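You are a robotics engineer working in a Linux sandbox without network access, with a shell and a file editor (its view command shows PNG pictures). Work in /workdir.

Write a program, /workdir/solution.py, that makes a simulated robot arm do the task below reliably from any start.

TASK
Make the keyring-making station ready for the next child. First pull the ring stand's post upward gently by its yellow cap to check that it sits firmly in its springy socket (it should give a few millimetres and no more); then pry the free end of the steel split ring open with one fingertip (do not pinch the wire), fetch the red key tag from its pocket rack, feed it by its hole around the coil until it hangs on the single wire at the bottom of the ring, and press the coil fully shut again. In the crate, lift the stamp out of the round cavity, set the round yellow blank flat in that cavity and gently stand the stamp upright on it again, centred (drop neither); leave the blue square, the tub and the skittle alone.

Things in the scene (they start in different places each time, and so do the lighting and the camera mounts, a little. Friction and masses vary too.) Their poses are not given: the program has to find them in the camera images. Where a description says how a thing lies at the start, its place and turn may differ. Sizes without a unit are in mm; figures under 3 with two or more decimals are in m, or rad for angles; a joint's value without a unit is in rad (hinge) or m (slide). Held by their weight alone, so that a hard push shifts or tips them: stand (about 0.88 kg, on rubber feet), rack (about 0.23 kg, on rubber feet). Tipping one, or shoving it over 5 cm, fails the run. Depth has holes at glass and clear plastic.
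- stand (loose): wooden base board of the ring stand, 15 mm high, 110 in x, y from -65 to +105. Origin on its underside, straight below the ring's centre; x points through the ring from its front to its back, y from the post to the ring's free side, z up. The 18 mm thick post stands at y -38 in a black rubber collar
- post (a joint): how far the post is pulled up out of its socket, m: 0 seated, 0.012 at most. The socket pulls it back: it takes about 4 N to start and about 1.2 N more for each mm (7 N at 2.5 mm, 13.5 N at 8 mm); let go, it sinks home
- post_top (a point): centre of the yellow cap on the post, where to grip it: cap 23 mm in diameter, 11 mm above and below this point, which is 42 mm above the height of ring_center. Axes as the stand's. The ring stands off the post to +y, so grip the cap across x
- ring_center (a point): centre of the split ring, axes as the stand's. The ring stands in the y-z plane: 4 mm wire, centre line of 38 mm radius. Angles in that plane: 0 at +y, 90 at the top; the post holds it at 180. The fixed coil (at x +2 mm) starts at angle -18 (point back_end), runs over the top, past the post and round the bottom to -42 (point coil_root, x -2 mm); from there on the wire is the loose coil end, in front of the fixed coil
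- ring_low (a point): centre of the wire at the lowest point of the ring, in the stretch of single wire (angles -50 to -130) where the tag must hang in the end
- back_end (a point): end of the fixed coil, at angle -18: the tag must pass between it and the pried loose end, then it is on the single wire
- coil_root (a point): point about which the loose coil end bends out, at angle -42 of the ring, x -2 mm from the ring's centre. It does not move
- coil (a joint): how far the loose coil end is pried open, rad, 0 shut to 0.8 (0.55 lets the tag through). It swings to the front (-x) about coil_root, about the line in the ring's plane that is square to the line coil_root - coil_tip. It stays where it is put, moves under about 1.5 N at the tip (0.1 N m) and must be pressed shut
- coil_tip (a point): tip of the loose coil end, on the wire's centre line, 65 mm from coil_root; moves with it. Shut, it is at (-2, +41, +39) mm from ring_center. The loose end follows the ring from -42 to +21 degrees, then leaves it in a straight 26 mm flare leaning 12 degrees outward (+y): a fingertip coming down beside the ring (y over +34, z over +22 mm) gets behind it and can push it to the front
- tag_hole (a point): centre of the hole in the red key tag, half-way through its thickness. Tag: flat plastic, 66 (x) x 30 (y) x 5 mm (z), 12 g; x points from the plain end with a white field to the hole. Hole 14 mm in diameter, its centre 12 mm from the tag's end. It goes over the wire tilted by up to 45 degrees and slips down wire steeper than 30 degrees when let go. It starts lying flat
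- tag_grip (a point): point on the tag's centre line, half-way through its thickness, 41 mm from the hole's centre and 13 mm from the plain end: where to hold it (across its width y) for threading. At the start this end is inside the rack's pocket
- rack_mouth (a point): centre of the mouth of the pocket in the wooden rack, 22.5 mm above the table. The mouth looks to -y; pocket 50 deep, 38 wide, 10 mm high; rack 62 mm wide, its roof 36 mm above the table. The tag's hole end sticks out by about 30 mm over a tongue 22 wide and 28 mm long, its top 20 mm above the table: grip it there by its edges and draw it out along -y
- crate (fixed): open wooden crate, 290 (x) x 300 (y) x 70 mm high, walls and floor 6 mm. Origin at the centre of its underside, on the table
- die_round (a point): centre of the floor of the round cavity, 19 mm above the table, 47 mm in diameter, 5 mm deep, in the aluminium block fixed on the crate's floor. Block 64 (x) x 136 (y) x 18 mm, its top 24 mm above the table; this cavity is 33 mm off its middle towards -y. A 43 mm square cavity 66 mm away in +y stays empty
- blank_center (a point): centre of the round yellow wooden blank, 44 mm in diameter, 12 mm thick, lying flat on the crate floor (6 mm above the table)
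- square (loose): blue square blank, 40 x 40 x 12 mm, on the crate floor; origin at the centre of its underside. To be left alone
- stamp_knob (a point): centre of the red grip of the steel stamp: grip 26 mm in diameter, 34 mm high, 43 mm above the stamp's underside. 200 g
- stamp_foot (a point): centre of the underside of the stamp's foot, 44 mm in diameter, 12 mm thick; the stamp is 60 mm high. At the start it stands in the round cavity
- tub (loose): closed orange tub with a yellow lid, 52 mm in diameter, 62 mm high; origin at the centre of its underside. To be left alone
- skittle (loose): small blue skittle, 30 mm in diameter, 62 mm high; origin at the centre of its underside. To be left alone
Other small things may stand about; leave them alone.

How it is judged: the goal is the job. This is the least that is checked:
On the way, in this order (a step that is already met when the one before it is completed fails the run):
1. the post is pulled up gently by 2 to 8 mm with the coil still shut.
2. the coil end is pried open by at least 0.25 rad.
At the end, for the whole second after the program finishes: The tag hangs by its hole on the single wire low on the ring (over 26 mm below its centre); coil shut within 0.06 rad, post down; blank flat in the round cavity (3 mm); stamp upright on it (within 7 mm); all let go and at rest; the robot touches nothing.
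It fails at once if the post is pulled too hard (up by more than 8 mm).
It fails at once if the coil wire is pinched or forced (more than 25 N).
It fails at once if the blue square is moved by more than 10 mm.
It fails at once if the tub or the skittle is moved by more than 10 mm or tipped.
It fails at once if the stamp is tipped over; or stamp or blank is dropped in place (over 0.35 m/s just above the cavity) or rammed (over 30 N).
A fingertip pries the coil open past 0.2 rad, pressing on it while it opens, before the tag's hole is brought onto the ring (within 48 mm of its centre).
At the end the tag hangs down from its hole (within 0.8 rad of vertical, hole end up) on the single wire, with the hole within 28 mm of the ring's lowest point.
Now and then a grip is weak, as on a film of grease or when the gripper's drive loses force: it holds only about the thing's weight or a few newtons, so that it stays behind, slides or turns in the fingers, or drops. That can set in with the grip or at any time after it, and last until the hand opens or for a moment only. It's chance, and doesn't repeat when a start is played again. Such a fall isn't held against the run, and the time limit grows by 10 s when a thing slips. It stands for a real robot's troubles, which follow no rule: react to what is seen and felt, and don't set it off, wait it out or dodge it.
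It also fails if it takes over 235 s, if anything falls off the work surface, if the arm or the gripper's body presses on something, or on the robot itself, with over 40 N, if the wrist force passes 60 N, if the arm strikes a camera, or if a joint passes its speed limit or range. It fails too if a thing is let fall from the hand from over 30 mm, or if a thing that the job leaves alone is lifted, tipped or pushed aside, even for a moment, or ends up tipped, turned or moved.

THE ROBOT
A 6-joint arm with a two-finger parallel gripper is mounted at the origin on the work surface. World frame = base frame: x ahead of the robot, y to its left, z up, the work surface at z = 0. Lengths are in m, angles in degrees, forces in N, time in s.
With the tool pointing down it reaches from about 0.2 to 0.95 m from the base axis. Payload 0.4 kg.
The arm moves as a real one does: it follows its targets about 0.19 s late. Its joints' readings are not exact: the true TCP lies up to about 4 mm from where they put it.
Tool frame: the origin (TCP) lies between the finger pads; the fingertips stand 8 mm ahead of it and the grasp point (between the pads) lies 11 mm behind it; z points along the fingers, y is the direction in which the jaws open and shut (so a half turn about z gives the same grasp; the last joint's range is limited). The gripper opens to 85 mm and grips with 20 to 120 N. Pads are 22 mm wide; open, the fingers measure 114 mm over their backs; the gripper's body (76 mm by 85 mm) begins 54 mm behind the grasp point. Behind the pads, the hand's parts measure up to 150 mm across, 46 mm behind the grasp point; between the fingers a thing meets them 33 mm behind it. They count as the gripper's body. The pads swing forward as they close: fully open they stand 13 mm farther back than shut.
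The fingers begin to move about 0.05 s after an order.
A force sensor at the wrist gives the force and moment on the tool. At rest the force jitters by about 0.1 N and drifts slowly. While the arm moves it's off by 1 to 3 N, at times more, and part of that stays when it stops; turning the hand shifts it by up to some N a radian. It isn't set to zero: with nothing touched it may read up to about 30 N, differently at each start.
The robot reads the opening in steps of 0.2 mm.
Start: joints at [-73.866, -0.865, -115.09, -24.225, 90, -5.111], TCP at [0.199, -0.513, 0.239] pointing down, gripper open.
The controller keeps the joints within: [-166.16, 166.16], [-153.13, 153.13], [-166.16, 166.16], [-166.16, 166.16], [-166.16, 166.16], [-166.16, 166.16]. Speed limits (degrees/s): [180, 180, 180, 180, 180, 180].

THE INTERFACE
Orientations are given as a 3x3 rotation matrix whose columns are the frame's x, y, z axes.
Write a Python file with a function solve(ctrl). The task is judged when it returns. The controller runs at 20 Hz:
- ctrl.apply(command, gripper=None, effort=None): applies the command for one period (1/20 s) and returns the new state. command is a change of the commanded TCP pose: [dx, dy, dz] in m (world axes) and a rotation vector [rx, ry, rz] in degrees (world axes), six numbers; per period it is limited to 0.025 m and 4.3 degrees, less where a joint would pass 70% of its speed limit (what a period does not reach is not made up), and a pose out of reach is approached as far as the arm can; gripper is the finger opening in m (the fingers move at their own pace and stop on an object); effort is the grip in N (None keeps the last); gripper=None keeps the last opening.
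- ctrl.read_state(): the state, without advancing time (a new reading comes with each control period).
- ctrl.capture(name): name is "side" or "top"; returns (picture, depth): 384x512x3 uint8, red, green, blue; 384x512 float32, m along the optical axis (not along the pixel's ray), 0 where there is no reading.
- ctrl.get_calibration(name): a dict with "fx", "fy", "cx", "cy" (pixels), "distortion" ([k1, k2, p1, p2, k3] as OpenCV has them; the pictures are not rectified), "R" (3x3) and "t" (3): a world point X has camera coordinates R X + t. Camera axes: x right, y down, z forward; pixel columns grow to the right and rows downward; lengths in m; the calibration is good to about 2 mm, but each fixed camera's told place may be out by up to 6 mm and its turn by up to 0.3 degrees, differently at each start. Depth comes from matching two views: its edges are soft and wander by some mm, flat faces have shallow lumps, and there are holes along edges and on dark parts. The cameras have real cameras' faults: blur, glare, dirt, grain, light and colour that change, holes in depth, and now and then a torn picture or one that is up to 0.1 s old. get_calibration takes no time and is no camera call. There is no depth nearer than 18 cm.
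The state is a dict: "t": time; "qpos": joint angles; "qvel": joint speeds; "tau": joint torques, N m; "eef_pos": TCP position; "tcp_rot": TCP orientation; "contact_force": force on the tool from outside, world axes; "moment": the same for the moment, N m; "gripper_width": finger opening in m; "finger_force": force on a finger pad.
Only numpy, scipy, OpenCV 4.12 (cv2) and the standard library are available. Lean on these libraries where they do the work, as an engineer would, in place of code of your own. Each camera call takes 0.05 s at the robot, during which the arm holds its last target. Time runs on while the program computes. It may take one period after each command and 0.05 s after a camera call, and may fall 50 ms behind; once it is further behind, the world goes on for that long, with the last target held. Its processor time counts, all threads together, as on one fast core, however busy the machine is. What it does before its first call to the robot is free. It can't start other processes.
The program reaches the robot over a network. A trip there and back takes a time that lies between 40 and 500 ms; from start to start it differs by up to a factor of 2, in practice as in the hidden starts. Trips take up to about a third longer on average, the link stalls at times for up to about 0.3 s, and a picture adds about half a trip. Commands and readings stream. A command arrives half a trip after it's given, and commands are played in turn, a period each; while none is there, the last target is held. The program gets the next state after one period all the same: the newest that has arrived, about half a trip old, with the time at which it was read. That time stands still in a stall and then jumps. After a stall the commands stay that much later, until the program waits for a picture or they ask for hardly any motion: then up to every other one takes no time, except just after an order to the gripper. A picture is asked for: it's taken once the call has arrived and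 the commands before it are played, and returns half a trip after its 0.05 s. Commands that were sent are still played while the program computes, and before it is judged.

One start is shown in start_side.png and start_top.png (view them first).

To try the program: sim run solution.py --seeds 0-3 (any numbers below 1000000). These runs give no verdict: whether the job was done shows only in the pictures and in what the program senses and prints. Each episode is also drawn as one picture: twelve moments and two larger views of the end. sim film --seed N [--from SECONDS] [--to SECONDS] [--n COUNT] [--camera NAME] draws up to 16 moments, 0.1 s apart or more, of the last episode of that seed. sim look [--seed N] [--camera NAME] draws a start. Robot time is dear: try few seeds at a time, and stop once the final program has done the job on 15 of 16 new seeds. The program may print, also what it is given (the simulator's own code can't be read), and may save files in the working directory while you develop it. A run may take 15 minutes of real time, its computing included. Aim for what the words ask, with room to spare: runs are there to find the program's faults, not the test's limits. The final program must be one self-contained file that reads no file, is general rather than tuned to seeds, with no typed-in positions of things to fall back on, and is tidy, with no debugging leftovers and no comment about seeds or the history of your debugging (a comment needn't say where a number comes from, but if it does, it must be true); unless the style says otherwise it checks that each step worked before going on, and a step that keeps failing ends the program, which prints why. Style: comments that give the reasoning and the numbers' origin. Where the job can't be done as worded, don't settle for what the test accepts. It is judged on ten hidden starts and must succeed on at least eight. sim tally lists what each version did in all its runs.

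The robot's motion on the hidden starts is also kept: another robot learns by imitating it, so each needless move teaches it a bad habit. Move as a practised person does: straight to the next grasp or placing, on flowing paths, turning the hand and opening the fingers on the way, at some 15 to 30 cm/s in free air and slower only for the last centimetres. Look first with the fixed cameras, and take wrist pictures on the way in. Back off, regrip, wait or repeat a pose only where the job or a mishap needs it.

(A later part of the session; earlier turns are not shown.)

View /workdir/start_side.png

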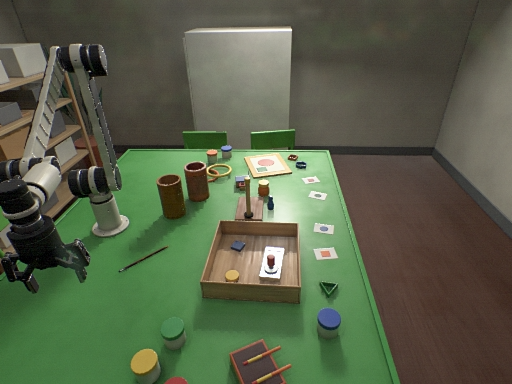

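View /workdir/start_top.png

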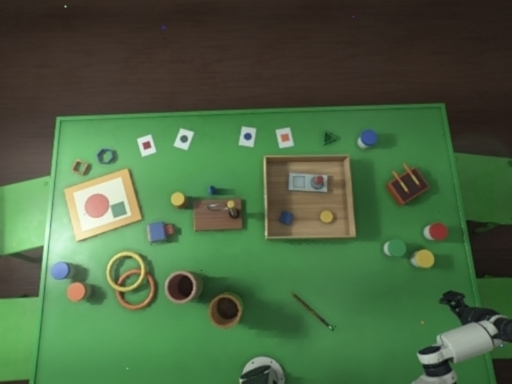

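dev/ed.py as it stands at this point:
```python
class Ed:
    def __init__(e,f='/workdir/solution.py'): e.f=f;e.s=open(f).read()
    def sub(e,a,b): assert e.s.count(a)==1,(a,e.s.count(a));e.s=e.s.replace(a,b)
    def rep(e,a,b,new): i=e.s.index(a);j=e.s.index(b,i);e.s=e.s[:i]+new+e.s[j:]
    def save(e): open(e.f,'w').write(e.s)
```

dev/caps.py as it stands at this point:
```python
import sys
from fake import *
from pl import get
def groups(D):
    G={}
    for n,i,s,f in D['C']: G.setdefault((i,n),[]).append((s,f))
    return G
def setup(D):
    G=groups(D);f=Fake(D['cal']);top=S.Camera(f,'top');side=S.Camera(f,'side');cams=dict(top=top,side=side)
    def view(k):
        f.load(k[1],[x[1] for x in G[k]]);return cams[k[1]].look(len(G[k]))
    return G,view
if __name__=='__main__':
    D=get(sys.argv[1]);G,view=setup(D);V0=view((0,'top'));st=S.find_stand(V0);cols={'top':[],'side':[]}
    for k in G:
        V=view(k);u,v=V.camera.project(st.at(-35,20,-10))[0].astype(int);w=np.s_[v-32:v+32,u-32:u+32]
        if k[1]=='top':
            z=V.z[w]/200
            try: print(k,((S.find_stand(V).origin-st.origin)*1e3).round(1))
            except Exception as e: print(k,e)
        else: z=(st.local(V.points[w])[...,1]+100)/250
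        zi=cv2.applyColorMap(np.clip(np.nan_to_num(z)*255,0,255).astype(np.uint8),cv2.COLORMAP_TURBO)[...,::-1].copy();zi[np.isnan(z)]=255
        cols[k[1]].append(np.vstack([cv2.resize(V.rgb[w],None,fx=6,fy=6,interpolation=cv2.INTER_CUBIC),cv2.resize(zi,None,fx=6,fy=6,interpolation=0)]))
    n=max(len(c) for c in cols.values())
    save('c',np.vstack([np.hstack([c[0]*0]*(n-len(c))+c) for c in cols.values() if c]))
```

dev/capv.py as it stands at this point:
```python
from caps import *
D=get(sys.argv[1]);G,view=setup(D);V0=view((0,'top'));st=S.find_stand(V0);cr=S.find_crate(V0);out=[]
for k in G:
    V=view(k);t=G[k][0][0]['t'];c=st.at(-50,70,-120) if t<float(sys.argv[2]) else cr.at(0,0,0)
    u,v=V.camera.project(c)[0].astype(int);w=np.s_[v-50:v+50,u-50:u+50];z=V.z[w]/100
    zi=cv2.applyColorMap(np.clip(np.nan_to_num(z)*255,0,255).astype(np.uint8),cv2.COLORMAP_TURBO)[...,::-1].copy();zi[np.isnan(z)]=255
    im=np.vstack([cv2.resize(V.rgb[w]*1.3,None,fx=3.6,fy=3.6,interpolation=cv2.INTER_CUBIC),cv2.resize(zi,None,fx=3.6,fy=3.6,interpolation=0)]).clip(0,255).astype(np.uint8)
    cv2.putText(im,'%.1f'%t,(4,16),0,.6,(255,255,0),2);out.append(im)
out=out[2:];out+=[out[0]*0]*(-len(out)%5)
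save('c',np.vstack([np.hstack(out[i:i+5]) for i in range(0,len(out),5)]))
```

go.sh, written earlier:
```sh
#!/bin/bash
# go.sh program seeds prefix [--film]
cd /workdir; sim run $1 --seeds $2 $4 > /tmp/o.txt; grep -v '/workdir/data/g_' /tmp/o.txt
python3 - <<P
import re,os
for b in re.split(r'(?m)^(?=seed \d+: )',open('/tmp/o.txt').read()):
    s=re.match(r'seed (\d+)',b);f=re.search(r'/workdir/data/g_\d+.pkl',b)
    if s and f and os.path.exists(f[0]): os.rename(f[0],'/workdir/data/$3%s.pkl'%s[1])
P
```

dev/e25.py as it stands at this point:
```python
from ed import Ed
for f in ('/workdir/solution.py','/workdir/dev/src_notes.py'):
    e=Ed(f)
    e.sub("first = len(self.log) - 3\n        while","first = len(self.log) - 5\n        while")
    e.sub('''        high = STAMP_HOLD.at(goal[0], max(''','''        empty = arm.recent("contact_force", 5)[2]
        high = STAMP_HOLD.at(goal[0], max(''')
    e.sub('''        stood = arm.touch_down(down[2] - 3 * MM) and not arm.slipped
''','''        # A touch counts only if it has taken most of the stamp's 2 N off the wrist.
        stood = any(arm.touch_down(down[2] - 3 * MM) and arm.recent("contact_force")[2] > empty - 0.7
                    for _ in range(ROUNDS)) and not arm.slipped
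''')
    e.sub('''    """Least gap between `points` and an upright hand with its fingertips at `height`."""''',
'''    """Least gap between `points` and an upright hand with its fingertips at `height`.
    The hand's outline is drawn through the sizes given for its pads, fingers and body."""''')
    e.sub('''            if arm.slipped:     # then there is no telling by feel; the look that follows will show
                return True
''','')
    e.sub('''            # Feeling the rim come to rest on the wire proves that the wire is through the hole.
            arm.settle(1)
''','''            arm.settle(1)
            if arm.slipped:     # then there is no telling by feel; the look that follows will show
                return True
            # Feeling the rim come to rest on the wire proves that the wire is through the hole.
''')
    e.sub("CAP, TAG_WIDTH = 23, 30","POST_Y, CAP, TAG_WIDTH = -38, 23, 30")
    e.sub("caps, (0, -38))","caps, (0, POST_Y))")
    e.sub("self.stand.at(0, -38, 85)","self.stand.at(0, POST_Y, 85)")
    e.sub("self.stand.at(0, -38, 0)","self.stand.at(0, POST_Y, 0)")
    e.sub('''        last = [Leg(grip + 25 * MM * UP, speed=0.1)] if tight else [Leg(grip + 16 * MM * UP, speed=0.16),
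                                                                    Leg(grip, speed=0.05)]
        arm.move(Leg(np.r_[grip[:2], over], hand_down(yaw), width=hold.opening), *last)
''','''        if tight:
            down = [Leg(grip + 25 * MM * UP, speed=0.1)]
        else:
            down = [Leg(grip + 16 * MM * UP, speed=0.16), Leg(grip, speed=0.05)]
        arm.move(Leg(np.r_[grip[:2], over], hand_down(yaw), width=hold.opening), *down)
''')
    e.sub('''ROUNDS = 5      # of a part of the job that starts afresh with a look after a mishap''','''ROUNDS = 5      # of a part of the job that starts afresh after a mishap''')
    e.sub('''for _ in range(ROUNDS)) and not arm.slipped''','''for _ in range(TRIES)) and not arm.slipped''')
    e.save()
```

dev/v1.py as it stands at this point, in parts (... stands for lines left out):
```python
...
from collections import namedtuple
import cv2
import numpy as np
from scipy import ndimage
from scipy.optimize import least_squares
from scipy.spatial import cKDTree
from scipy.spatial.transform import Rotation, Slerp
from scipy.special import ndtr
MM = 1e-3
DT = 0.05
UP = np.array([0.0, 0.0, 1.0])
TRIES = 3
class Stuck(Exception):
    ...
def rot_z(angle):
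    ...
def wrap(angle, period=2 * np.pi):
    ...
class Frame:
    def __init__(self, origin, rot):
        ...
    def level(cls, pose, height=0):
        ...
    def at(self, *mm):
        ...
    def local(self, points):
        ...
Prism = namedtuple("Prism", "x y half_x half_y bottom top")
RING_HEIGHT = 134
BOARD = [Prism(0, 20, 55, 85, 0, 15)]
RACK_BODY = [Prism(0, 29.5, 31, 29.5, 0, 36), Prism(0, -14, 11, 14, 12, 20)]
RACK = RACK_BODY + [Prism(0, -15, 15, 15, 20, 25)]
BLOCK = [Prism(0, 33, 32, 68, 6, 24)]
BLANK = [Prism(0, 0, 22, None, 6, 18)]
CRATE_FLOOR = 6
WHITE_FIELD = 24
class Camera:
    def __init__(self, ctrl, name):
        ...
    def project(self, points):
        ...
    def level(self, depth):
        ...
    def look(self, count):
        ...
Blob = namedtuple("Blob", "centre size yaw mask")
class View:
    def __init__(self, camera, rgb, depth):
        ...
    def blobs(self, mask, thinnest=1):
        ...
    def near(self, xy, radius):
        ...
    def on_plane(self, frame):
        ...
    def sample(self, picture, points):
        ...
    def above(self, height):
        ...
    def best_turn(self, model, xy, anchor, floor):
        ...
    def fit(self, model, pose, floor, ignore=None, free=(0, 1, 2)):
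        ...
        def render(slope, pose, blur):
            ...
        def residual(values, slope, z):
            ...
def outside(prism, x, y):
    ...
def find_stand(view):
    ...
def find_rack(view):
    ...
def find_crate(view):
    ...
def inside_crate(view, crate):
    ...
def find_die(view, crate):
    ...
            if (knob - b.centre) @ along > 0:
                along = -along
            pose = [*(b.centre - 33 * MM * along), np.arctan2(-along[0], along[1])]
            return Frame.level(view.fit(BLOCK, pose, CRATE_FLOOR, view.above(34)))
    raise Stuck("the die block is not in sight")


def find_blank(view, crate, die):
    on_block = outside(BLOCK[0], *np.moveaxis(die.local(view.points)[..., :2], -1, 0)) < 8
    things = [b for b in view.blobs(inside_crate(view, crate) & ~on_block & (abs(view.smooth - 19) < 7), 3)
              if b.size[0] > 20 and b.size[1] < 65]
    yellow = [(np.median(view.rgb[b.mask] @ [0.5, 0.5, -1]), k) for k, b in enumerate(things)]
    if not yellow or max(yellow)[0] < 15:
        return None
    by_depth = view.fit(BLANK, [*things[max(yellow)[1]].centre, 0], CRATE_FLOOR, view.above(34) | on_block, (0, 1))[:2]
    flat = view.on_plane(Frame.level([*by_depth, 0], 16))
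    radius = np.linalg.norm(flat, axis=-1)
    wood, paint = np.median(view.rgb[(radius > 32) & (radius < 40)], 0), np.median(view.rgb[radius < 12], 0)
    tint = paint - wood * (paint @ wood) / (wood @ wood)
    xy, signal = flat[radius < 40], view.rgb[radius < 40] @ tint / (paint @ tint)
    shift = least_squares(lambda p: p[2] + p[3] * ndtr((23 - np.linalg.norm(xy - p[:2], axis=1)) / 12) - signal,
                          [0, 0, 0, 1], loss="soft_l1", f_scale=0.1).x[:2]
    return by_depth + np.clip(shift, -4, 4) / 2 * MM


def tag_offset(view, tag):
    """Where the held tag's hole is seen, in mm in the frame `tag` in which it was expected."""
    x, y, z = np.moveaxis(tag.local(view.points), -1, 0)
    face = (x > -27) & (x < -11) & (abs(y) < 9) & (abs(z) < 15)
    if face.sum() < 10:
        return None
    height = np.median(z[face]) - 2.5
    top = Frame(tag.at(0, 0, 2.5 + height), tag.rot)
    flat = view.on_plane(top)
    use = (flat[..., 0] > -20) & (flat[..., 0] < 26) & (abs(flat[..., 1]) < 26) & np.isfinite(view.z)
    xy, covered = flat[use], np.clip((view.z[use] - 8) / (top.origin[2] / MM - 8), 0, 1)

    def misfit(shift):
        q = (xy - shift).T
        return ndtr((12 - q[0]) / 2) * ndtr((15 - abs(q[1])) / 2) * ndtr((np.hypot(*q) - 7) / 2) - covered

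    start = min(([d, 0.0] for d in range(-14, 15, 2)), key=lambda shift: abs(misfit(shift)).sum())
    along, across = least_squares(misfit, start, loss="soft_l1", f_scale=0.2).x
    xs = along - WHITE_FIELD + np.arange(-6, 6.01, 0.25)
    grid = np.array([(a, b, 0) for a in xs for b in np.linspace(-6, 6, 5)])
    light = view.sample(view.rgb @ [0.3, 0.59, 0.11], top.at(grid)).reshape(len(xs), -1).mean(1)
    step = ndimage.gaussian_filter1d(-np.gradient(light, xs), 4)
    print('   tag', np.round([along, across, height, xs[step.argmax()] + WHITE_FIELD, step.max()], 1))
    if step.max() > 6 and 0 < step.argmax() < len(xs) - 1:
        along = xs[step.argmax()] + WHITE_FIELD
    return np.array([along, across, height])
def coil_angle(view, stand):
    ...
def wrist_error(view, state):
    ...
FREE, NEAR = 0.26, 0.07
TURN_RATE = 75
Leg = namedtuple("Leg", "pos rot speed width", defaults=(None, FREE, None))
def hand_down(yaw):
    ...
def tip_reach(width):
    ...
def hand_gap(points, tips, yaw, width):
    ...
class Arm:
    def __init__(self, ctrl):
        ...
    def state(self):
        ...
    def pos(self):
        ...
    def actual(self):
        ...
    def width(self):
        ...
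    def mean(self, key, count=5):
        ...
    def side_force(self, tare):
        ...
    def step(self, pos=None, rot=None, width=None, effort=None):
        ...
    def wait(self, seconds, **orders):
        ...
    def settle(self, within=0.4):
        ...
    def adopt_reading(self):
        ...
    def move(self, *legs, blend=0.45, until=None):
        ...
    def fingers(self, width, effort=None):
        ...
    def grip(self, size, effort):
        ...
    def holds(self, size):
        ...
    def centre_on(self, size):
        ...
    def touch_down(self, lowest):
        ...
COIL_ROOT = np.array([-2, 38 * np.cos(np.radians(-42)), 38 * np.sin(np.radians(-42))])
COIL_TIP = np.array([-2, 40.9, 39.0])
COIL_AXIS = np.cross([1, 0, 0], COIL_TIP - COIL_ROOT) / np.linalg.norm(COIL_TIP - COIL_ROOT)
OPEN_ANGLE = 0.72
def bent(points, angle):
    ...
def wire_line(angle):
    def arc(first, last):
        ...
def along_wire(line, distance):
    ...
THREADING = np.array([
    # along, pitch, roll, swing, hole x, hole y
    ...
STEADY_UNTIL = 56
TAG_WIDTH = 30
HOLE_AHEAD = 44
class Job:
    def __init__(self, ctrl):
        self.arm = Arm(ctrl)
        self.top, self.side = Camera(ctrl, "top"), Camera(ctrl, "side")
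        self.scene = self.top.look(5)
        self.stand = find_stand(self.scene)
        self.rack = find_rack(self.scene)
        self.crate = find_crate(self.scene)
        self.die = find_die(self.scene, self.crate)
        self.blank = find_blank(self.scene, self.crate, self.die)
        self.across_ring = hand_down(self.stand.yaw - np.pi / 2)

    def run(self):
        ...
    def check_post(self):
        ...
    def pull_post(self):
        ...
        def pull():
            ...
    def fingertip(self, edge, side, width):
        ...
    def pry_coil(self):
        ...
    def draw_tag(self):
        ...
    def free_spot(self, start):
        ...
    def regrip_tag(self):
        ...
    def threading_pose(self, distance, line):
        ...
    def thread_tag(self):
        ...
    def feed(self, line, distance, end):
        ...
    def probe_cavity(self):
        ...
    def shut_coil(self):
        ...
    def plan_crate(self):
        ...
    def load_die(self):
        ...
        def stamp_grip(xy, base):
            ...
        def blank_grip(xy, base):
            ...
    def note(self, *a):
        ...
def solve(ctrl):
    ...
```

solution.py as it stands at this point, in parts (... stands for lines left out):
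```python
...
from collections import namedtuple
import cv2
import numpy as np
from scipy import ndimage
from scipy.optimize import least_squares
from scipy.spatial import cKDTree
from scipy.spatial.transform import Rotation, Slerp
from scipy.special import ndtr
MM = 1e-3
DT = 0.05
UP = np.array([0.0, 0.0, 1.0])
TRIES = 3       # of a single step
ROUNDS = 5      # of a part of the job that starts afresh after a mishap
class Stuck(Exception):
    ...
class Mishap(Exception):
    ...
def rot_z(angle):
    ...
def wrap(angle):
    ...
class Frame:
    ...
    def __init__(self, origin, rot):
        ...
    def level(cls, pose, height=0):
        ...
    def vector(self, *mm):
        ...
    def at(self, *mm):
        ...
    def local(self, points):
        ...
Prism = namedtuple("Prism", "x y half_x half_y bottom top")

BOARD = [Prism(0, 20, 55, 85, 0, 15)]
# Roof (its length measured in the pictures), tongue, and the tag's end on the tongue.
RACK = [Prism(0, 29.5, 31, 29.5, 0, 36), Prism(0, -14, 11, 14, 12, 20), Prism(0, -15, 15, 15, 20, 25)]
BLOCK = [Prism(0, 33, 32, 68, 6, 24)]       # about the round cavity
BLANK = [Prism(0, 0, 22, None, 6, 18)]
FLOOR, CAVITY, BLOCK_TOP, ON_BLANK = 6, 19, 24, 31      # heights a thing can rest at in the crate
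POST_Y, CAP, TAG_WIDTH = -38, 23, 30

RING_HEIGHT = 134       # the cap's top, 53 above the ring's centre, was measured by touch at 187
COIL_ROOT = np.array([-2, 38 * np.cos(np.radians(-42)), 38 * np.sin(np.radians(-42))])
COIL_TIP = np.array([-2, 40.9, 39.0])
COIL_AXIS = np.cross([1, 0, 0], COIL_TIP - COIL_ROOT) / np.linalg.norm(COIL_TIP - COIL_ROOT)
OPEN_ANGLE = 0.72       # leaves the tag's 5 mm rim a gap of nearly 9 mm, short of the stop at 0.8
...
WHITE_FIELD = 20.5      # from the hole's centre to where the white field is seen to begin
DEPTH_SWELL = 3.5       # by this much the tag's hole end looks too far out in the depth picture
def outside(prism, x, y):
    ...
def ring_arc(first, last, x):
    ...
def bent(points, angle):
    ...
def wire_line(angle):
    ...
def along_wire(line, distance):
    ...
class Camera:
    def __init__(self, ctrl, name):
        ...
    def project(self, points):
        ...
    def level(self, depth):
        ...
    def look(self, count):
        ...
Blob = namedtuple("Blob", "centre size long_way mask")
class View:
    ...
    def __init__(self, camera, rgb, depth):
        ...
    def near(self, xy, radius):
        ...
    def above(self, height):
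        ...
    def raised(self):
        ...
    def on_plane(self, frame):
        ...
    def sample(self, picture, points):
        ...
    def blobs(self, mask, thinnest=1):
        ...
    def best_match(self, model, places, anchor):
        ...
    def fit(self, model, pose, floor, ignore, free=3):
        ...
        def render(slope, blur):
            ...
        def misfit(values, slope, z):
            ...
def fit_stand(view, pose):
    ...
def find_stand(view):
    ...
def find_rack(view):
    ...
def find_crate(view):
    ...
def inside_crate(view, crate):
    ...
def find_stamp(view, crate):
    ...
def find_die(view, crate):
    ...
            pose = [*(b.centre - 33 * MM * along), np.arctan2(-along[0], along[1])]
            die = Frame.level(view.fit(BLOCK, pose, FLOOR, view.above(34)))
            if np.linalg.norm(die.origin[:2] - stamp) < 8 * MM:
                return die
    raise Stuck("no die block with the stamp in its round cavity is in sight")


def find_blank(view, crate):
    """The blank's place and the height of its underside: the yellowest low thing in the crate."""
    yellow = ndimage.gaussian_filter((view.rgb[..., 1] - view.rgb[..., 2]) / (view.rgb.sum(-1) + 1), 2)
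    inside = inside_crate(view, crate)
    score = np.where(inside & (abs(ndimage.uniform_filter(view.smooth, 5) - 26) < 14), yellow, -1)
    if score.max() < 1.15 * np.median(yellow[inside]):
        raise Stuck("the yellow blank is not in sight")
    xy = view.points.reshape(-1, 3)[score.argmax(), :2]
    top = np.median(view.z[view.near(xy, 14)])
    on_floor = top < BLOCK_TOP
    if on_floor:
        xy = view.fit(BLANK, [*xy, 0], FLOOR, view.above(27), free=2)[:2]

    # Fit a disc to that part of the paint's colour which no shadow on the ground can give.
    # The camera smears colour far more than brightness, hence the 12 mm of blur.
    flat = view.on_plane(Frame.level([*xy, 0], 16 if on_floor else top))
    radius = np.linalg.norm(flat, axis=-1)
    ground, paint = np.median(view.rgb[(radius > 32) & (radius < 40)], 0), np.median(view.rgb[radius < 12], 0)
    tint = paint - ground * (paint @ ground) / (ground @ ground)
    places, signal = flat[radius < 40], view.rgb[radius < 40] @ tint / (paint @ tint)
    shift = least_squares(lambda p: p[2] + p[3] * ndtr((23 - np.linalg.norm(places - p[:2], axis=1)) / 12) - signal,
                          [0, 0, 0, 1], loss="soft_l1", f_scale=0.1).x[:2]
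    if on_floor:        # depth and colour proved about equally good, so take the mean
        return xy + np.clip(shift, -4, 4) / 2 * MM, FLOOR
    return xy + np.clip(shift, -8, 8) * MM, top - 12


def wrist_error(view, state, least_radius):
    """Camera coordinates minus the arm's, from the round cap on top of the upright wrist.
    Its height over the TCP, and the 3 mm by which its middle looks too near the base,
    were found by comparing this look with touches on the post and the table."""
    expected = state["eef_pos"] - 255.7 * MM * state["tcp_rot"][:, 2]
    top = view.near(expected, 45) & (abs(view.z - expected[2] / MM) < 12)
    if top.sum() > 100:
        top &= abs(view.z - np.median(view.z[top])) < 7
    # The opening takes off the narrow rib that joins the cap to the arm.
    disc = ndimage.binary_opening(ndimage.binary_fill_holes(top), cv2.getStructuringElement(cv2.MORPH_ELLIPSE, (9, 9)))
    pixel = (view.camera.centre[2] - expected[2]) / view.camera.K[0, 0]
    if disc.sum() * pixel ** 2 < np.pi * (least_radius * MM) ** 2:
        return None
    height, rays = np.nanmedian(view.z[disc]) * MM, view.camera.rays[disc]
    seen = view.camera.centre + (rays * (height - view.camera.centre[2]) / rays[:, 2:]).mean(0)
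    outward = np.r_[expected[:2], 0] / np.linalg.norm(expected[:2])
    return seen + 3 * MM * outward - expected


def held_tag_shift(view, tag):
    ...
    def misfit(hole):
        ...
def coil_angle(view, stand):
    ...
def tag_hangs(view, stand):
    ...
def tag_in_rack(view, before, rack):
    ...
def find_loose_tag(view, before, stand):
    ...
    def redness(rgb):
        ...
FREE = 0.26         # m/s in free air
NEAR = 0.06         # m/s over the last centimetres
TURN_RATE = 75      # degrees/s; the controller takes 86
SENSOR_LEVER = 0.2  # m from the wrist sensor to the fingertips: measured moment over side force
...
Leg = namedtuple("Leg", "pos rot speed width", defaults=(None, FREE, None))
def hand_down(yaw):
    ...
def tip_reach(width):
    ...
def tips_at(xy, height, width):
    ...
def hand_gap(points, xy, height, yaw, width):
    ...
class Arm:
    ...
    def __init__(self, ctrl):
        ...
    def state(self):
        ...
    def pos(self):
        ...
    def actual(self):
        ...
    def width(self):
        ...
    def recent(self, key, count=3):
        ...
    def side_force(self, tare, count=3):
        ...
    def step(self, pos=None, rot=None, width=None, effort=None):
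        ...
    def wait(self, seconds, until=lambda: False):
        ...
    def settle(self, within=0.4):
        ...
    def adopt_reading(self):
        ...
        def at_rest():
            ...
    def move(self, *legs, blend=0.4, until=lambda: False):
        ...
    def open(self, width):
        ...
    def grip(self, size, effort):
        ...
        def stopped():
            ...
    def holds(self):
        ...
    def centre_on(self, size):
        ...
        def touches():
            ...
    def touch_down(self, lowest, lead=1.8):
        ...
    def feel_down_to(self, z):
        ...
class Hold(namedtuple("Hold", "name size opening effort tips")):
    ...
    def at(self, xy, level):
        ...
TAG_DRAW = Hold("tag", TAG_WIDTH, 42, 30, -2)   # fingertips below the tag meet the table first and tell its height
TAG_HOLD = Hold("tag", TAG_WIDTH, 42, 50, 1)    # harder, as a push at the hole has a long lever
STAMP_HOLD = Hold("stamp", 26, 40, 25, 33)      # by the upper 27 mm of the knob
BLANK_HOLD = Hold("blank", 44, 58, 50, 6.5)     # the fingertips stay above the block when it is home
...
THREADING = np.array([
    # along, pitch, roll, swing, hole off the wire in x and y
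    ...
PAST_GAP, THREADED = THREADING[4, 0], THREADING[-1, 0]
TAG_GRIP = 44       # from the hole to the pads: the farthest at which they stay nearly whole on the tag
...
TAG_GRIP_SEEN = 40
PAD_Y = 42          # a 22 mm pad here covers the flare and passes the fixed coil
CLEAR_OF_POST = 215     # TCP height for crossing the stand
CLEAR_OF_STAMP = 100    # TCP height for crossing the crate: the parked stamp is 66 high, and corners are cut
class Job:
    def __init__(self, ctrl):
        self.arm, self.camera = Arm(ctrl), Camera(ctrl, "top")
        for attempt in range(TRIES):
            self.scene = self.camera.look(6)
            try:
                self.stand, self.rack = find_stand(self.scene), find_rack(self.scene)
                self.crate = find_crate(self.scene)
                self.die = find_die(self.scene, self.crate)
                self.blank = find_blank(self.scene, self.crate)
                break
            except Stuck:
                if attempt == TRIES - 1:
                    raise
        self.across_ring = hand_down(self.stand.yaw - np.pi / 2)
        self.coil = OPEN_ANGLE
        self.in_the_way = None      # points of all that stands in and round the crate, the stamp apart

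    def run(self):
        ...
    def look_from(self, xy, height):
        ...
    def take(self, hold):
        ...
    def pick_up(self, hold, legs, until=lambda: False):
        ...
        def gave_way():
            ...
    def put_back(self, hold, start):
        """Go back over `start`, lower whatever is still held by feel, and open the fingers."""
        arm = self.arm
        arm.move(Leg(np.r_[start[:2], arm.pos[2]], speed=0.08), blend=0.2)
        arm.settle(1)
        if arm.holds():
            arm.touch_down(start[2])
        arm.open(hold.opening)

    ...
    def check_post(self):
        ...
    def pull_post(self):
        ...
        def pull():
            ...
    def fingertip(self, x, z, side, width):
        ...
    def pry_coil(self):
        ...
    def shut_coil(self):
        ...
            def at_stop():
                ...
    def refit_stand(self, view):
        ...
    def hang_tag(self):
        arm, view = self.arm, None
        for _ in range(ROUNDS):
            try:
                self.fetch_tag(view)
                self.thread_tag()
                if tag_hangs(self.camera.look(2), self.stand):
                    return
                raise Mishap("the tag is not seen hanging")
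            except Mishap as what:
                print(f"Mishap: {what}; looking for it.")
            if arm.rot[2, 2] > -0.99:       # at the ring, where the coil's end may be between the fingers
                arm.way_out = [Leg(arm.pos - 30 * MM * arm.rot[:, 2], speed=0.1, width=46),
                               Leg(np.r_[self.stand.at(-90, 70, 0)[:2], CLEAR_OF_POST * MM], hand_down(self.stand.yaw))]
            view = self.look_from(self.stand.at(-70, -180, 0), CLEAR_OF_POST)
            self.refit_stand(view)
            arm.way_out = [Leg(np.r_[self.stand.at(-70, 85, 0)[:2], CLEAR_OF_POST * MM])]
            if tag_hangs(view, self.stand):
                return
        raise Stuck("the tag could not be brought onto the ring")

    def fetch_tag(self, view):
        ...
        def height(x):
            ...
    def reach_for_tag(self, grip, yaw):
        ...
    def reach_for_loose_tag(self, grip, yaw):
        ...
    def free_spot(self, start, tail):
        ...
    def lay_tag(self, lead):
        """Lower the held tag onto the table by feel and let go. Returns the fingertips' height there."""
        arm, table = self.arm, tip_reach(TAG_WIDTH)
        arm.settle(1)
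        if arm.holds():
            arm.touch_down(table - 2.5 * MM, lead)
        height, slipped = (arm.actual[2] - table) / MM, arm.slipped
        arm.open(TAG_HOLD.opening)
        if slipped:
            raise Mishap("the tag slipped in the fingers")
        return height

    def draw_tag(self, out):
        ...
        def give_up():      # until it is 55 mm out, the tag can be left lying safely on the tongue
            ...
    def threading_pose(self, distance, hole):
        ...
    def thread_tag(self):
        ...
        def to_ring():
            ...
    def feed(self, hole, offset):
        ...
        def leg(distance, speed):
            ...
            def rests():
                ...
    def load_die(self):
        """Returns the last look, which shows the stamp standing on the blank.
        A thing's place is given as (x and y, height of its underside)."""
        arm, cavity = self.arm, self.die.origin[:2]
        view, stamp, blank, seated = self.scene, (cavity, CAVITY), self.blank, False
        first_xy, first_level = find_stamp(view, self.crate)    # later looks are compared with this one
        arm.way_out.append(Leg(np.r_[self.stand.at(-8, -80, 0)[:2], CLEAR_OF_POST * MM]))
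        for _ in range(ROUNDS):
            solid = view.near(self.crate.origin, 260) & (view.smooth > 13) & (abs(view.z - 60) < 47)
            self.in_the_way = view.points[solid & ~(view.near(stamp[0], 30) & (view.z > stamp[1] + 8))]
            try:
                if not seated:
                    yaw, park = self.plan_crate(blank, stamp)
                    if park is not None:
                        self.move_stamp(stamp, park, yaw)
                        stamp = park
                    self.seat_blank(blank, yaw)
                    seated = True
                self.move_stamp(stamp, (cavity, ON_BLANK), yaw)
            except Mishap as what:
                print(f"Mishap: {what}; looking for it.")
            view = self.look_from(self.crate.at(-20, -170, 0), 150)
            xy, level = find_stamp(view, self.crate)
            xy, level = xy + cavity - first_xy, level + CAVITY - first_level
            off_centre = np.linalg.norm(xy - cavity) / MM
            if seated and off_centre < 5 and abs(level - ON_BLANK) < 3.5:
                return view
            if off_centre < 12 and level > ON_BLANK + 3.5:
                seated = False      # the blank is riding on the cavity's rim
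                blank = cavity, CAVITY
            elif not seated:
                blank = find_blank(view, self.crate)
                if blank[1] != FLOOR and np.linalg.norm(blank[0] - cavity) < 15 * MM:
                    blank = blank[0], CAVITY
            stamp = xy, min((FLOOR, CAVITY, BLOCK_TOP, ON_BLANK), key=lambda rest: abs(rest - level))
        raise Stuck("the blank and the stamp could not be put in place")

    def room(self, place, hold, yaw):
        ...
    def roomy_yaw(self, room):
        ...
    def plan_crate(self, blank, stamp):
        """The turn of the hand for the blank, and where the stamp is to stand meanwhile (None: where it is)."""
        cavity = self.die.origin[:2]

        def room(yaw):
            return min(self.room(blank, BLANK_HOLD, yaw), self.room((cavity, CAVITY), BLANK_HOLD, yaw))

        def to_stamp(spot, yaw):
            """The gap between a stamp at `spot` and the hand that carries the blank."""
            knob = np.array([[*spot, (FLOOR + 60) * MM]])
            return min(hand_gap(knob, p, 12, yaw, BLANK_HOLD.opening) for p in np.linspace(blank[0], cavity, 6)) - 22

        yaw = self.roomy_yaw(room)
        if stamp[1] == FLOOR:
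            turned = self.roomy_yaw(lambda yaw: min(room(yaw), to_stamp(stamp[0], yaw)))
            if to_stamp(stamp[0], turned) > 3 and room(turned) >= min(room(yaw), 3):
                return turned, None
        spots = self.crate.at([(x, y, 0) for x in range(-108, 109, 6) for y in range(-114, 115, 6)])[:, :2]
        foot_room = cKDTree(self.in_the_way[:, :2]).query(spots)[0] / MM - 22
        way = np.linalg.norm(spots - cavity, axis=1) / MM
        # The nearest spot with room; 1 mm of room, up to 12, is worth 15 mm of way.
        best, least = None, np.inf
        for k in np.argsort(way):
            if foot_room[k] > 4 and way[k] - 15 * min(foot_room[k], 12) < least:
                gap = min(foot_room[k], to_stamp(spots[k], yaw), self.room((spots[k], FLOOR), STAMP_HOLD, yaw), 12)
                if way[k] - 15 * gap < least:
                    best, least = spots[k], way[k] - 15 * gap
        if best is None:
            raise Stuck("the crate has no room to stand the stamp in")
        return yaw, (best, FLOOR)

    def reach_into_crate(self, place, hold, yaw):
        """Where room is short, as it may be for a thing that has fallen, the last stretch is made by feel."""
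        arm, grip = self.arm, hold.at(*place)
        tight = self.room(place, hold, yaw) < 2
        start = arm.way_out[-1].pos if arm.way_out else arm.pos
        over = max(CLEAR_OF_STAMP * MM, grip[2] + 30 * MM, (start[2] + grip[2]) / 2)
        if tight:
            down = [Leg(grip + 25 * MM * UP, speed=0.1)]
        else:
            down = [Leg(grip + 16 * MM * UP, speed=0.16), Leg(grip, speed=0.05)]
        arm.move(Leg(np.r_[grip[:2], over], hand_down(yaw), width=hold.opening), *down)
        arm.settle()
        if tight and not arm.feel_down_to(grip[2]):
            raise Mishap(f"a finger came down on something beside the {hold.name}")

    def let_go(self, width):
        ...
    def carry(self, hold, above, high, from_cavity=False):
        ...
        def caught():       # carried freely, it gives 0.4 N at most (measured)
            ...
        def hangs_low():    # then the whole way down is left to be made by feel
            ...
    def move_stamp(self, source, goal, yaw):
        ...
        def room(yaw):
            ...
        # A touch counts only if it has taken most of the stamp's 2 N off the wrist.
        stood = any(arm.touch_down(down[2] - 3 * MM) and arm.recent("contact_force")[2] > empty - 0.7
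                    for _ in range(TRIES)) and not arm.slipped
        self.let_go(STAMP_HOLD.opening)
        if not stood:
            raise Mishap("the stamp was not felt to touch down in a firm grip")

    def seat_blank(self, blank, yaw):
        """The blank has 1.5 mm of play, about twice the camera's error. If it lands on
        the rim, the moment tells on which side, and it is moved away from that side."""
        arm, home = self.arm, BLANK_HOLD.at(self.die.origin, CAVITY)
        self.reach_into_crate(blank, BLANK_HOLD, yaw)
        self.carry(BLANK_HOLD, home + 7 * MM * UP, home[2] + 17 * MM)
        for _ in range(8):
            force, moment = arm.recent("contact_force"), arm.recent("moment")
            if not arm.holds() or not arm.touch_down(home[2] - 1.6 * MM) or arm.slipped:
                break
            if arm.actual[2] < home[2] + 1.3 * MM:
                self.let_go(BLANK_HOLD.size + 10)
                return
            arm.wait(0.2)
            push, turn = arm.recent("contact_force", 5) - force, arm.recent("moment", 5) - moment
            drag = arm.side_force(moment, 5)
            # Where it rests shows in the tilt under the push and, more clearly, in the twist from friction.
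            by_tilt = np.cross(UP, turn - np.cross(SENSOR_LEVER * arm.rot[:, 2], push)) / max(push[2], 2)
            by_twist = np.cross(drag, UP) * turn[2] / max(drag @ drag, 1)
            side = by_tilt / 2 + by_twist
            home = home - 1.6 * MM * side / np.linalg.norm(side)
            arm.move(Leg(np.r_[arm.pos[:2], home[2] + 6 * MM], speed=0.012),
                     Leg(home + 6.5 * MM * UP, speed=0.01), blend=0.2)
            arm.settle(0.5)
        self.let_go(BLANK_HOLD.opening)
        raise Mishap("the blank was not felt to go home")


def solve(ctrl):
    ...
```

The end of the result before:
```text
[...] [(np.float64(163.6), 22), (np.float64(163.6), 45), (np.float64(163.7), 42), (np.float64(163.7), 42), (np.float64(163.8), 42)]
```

```bash
cd /workdir/dev && cat > e26.py <<'E'
from ed import Ed
for f in ('/workdir/solution.py','/workdir/dev/src_notes.py'):
    e=Ed(f)
    e.rep('''def find_blank(''','''def wrist_error''','''def find_blank(view, crate, die):
    """The blank's place and the height of its underside: the yellowest low thing in the crate.
    The height is FLOOR if it lies flat there, CAVITY if it is home, and else as measured."""
    yellow = ndimage.gaussian_filter((view.rgb[..., 1] - view.rgb[..., 2]) / (view.rgb.sum(-1) + 1), 2)
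    inside = inside_crate(view, crate)
    score = np.where(inside & (abs(ndimage.uniform_filter(view.smooth, 5) - 26) < 14), yellow, -1)
    xy = view.points.reshape(-1, 3)[score.argmax(), :2]

    # It stands proud of floor or block. Heights are taken against the block's face, which cancels depth lumps.
    x, y, _ = np.moveaxis(die.local(view.points), -1, 0)
    off_block = outside(BLOCK[0], x, y)
    face = (off_block < -4) & (np.hypot(x, y) > 28) & (np.maximum(abs(x), abs(y - 66)) > 26) & ~view.near(xy, 30)
    face &= abs(view.z - BLOCK_TOP) < 8
    z = view.smooth + (BLOCK_TOP - np.median(view.z[face]) if face.any() else 0)
    proud = view.blobs(view.near(xy, 45) & (z > np.where(off_block < 4, BLOCK_TOP, FLOOR) + 3.5) & (z < 52), 3)
    if not proud or score.max() < 1.15 * np.median(yellow[inside]):
        raise Stuck("the yellow blank is not in sight")
    middle = view.points[min(proud, key=lambda b: np.linalg.norm(b.centre - xy)).mask][:, :2].mean(0)
    level = z[view.near(middle, 14) & (z < 52)].mean() - 12
    if np.linalg.norm(middle - die.origin[:2]) < 4 * MM and level < CAVITY + 1.3:   # one edge on the rim adds 2.5
        return die.origin[:2], CAVITY
    if level > FLOOR + 5:
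        return middle, level

    # Flat on the floor, it is placed twice over: by depth, and by fitting a disc to that part of the
    # paint's colour which no shadow on the ground can give. The two proved about equally good.
    xy = view.fit(BLANK, [*xy, 0], FLOOR, view.above(27), free=2)[:2]
    flat = view.on_plane(Frame.level([*xy, 0], 16))
    radius = np.linalg.norm(flat, axis=-1)
    ground, paint = np.median(view.rgb[(radius > 32) & (radius < 40)], 0), np.median(view.rgb[radius < 12], 0)
    tint = paint - ground * (paint @ ground) / (ground @ ground)
    places, signal = flat[radius < 40], view.rgb[radius < 40] @ tint / (paint @ tint)
    # The camera smears colour far more than brightness, hence the 12 mm of blur.
    shift = least_squares(lambda p: p[2] + p[3] * ndtr((23 - np.linalg.norm(places - p[:2], axis=1)) / 12) - signal,
                          [0, 0, 0, 1], loss="soft_l1", f_scale=0.1).x[:2]
    return xy + np.clip(shift, -4, 4) / 2 * MM, FLOOR


''')
    e.sub("self.blank = find_blank(self.scene, self.crate)","self.blank = find_blank(self.scene, self.crate, self.die)")
    e.sub("        view, stamp, blank, seated = self.scene, (cavity, CAVITY), self.blank, False\n",
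          "        view, stamp, blank = self.scene, (cavity, CAVITY), self.blank\n        yaw = self.stand.yaw - np.pi / 2\n")
    e.rep('''                if not seated:
                    yaw, park''','''            except Mishap as what:
                print(f"Mishap: {what}; looking for it.")
            view = self.look_from(self.crate.at''','''                if blank[1] != CAVITY:
                    yaw, park = self.plan_crate(blank, stamp)
                    if park is not None:
                        self.move_stamp(stamp, park, yaw)
                        stamp = park
                    if blank[1] != FLOOR:
                        self.lay_blank(blank, yaw)
                        raise Mishap("the blank lay awkwardly and was laid out afresh")
                    self.seat_blank(blank, yaw)
                    blank = cavity, CAVITY
                self.move_stamp(stamp, (cavity, ON_BLANK), yaw)
''')
    e.rep('''            if seated and off_centre < 5''','''            stamp = xy, min(''','''            if blank[1] == CAVITY and off_centre < 5 and abs(level - ON_BLANK) < 3.5:
                return view
            if off_centre < 12 and level > ON_BLANK + 3.5:
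                blank = cavity, BLOCK_TOP       # hidden under the stamp, it is riding on the rim
            elif off_centre > 40 or blank[1] != CAVITY:
                blank = find_blank(view, self.crate, self.die)
''')
    e.rep('''        """The turn of the hand for the blank, and where''','''        if stamp[1] == FLOOR:
            turned''','''        """The turn of the hand for the blank, and where the stamp is to stand meanwhile (None: where it is)."""
        cavity = self.die.origin[:2]
        goal = (cavity, CAVITY) if blank[1] == FLOOR else self.blank
        # A blank that leans on the block can only be gripped with the jaws along that side of the block.
        x, y, _ = self.die.local(np.r_[blank[0], 0])
        side = self.die.yaw if abs(x) - 32 > abs(y - 33) - 68 else self.die.yaw + np.pi / 2
        leans = blank[1] != FLOOR and outside(BLOCK[0], x, y) > -3

        def room(yaw):
            if leans and abs(np.sin(yaw - side)) > 0.14:
                return -100
            return min(self.room(blank, BLANK_HOLD, yaw), self.room(goal, BLANK_HOLD, yaw))

        def to_stamp(spot, yaw):
            """The gap between a stamp at `spot` and the hand that carries the blank."""
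            knob = np.array([[*spot, (FLOOR + 60) * MM]])
            return min(hand_gap(knob, p, 12, yaw, BLANK_HOLD.opening) for p in np.linspace(blank[0], goal[0], 6)) - 22

        yaw = self.roomy_yaw(room)
''')
    e.sub('''        """Where room is short, as it may be for a thing that has fallen, the last stretch is made by feel."""
        arm, grip = self.arm, hold.at(*place)
        tight = self.room(place, hold, yaw) < 2
''','''        """For a thing that has fallen awkwardly or where room is short, the last stretch is made by feel."""
        arm, grip = self.arm, hold.at(*place)
        tight = place[1] not in RESTS or self.room(place, hold, yaw) < 2
''')
    e.sub('''FLOOR, CAVITY, BLOCK_TOP, ON_BLANK = 6, 19, 24, 31      # heights a thing can rest at in the crate''',
          '''RESTS = FLOOR, CAVITY, BLOCK_TOP, ON_BLANK = 6, 19, 24, 31      # heights a thing can rest at in the crate''')
    e.sub("min((FLOOR, CAVITY, BLOCK_TOP, ON_BLANK), key=","min(RESTS, key=")
    e.sub('''    def seat_blank(''','''    def lay_blank(self, blank, yaw):
        """Take a blank that lies on or against the block back to its first place. It may be
        held askew and hang 12 mm lower than a level one, so it is lowered by feel."""
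        arm, down = self.arm, BLANK_HOLD.at(*self.blank)
        self.reach_into_crate(blank, BLANK_HOLD, yaw)
        self.carry(BLANK_HOLD, down + 14 * MM * UP, BLANK_HOLD.at(blank[0], BLOCK_TOP + 18)[2])
        if arm.holds():
            arm.touch_down(down[2] - 5 * MM)
        self.let_go(BLANK_HOLD.opening)

    def seat_blank(''')
    e.sub("        if arm.holds():\n            arm.touch_down(down[2] - 5 * MM)\n","        arm.touch_down(down[2] - 5 * MM)\n")
    e.sub("self.carry(BLANK_HOLD, home + 7 * MM * UP,","self.carry(BLANK_HOLD, home + 9 * MM * UP,")
    e.save()
E
python3 e26.py; awk 'length>120{print FILENAME": "FNR": "length}' ../solution.py; cat > t24.py <<'E'
from caps import *
import v2
np.set_printoptions(precision=1,suppress=True,linewidth=220)
for n,ts in(('f18',(74,82,127,157,165)),('f11',(92,)),('r7',(54,)),('r6',(73,)),('f16',(103,))):
    D=get(n);G,view=setup(D);V0=view((0,'top'));cr=S.find_crate(V0);die=S.find_die(V0,cr)
    for k in G:
        t=G[k][0][0]['t']
        if int(t) in ts or k[0]==0:
            b=S.find_blank(view(k),cr,die);print(n,'%.0f'%t,die.local(np.r_[b[0],0])[:2],b[1])
for sd in [*range(12),*range(100,124)]:
    V=S.Camera(fake(sd),'top').look(6);cr=S.find_crate(V);die=S.find_die(V,cr);b=S.find_blank(V,cr,die);print(sd,(b[0]-v2.find_blank(V,cr)[0])*1e3,b[1],end=' | ')
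E
python3 t24.py
```

```text
f18 0 [-120.    88.9] 6
f18 75 [-26.6  19.1] 25.845103911414597
f18 83 [-38.4  12.5] 22.125949776570614
f18 127 [24.4  1.6] 24.282649016250716
f18 158 [-4.8  2.1] 22.566878326930514
f18 166 [0. 0.] 19
f11 0 [-130.5  105.4] 6
f11 93 [-64.3  51.6] 6
r7 0 [-148.3  -43.5] 6
r7 55 [-148.4  -43.6] 6
r6 0 [-114.3  -27.8] 6
r6 73 [-114.3  -28.5] 6
f16 0 [-117.4  -25.7] 6
f16 104 [0. 0.] 19
0 [0. 0.] 6 | 1 [0. 0.] 6 | 2 [0. 0.] 6 | 3 [0. 0.] 6 | 4 [0. 0.] 6 | 5 [0. 0.] 6 | 6 [0. 0.] 6 | 7 [0. 0.] 6 | 8 [0. 0.] 6 | 9 [0. 0.] 6 | 10 [0. 0.] 6 | 11 [0. 0.] 6 | 100 [0. 0.] 6 | 101 [0. 0.] 6 | 102 [0. 0.] 6 | 103 [0. 0.] 6 | 104 [0. 0.] 6 | 105 [0. 0.] 6 | 106 [0. 0.] 6 | 107 [0. 0.] 6 | 108 [0. 0.] 6 | 109 [0. 0.] 6 | 110 [0. 0.] 6 | 111 [0. 0.] 6 | 112 [0. 0.] 6 | 113 [0. 0.] 6 | 114 [0. 0.] 6 | 115 [0. 0.] 6 | 116 [0. 0.] 6 | 117 [0. 0.] 6 | 118 [0. 0.] 6 | 119 [0. 0.] 6 | 120 [0. 0.] 6 | 121 [0. 0.] 6 | 122 [0. 0.] 6 | 123 [0. 0.] 6 |
```

```bash
cd /workdir/dev; echo '[["44/50",1,1.5,3,0.3],["44/50",3,3.0,3,0.3]]' > faults.json; ./go.sh dev/runf.py 18 g --film; python3 capv.py g18 36
```

View /workdir/pics/c.png

```text
seed 18: ran (93.16 s, 0.62 s of it while the program computed)
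  peaks (forces smoothed over 0.04 s; joint_speed as a share of its limit): {'wrist_N': 15.64, 'joint_speed': 0.5}
  printed:
    11.5 held [ 7.8285  0.0013 -0.0027]
    14.6 pried 0.9588
    21.2 touch -0.1603
    25.5 moved [-0.0002 -0.0002 -0.6968]
    25.5 tag [2.9068 0.69  ]
    33.2 fed [82.  0.  0.  0.]
    34.5 rests 0.0034
    39.9 shut [1.     0.0161 1.5302]
    39.9 plan [ -57.4782   15.6754 -105.3631   -1.1548  -74.628 ]
    51.3 stood [ 1.     -0.0001]
    56.0 INJECT ['44/50', 1, 1.5, 3, 0.3]
    Mishap: the blank slipped out of the fingers; looking for it.
    58.2 stamp seen [79.1382  5.0109 -0.0052 -0.079 ]
    Mishap: the blank lay awkwardly and was laid out afresh; looking for it.
    72.2 stamp seen [78.3122  7.0688 -0.0048 -0.0782]
    79.4 INJECT ['44/50', 3, 3.0, 3, 0.3]
    Mishap: the blank was not felt to go home; looking for it.
    82.0 stamp seen [78.4827  5.7255 -0.005  -0.0783]
    89.2 stood [1.     0.0002]
    91.0 stamp seen [ 2.6314 30.2729  0.0011  0.0024]
    The station is ready.
seed 18 drawn, picture: /workdir/pics/film_69_18.png
1 run
```

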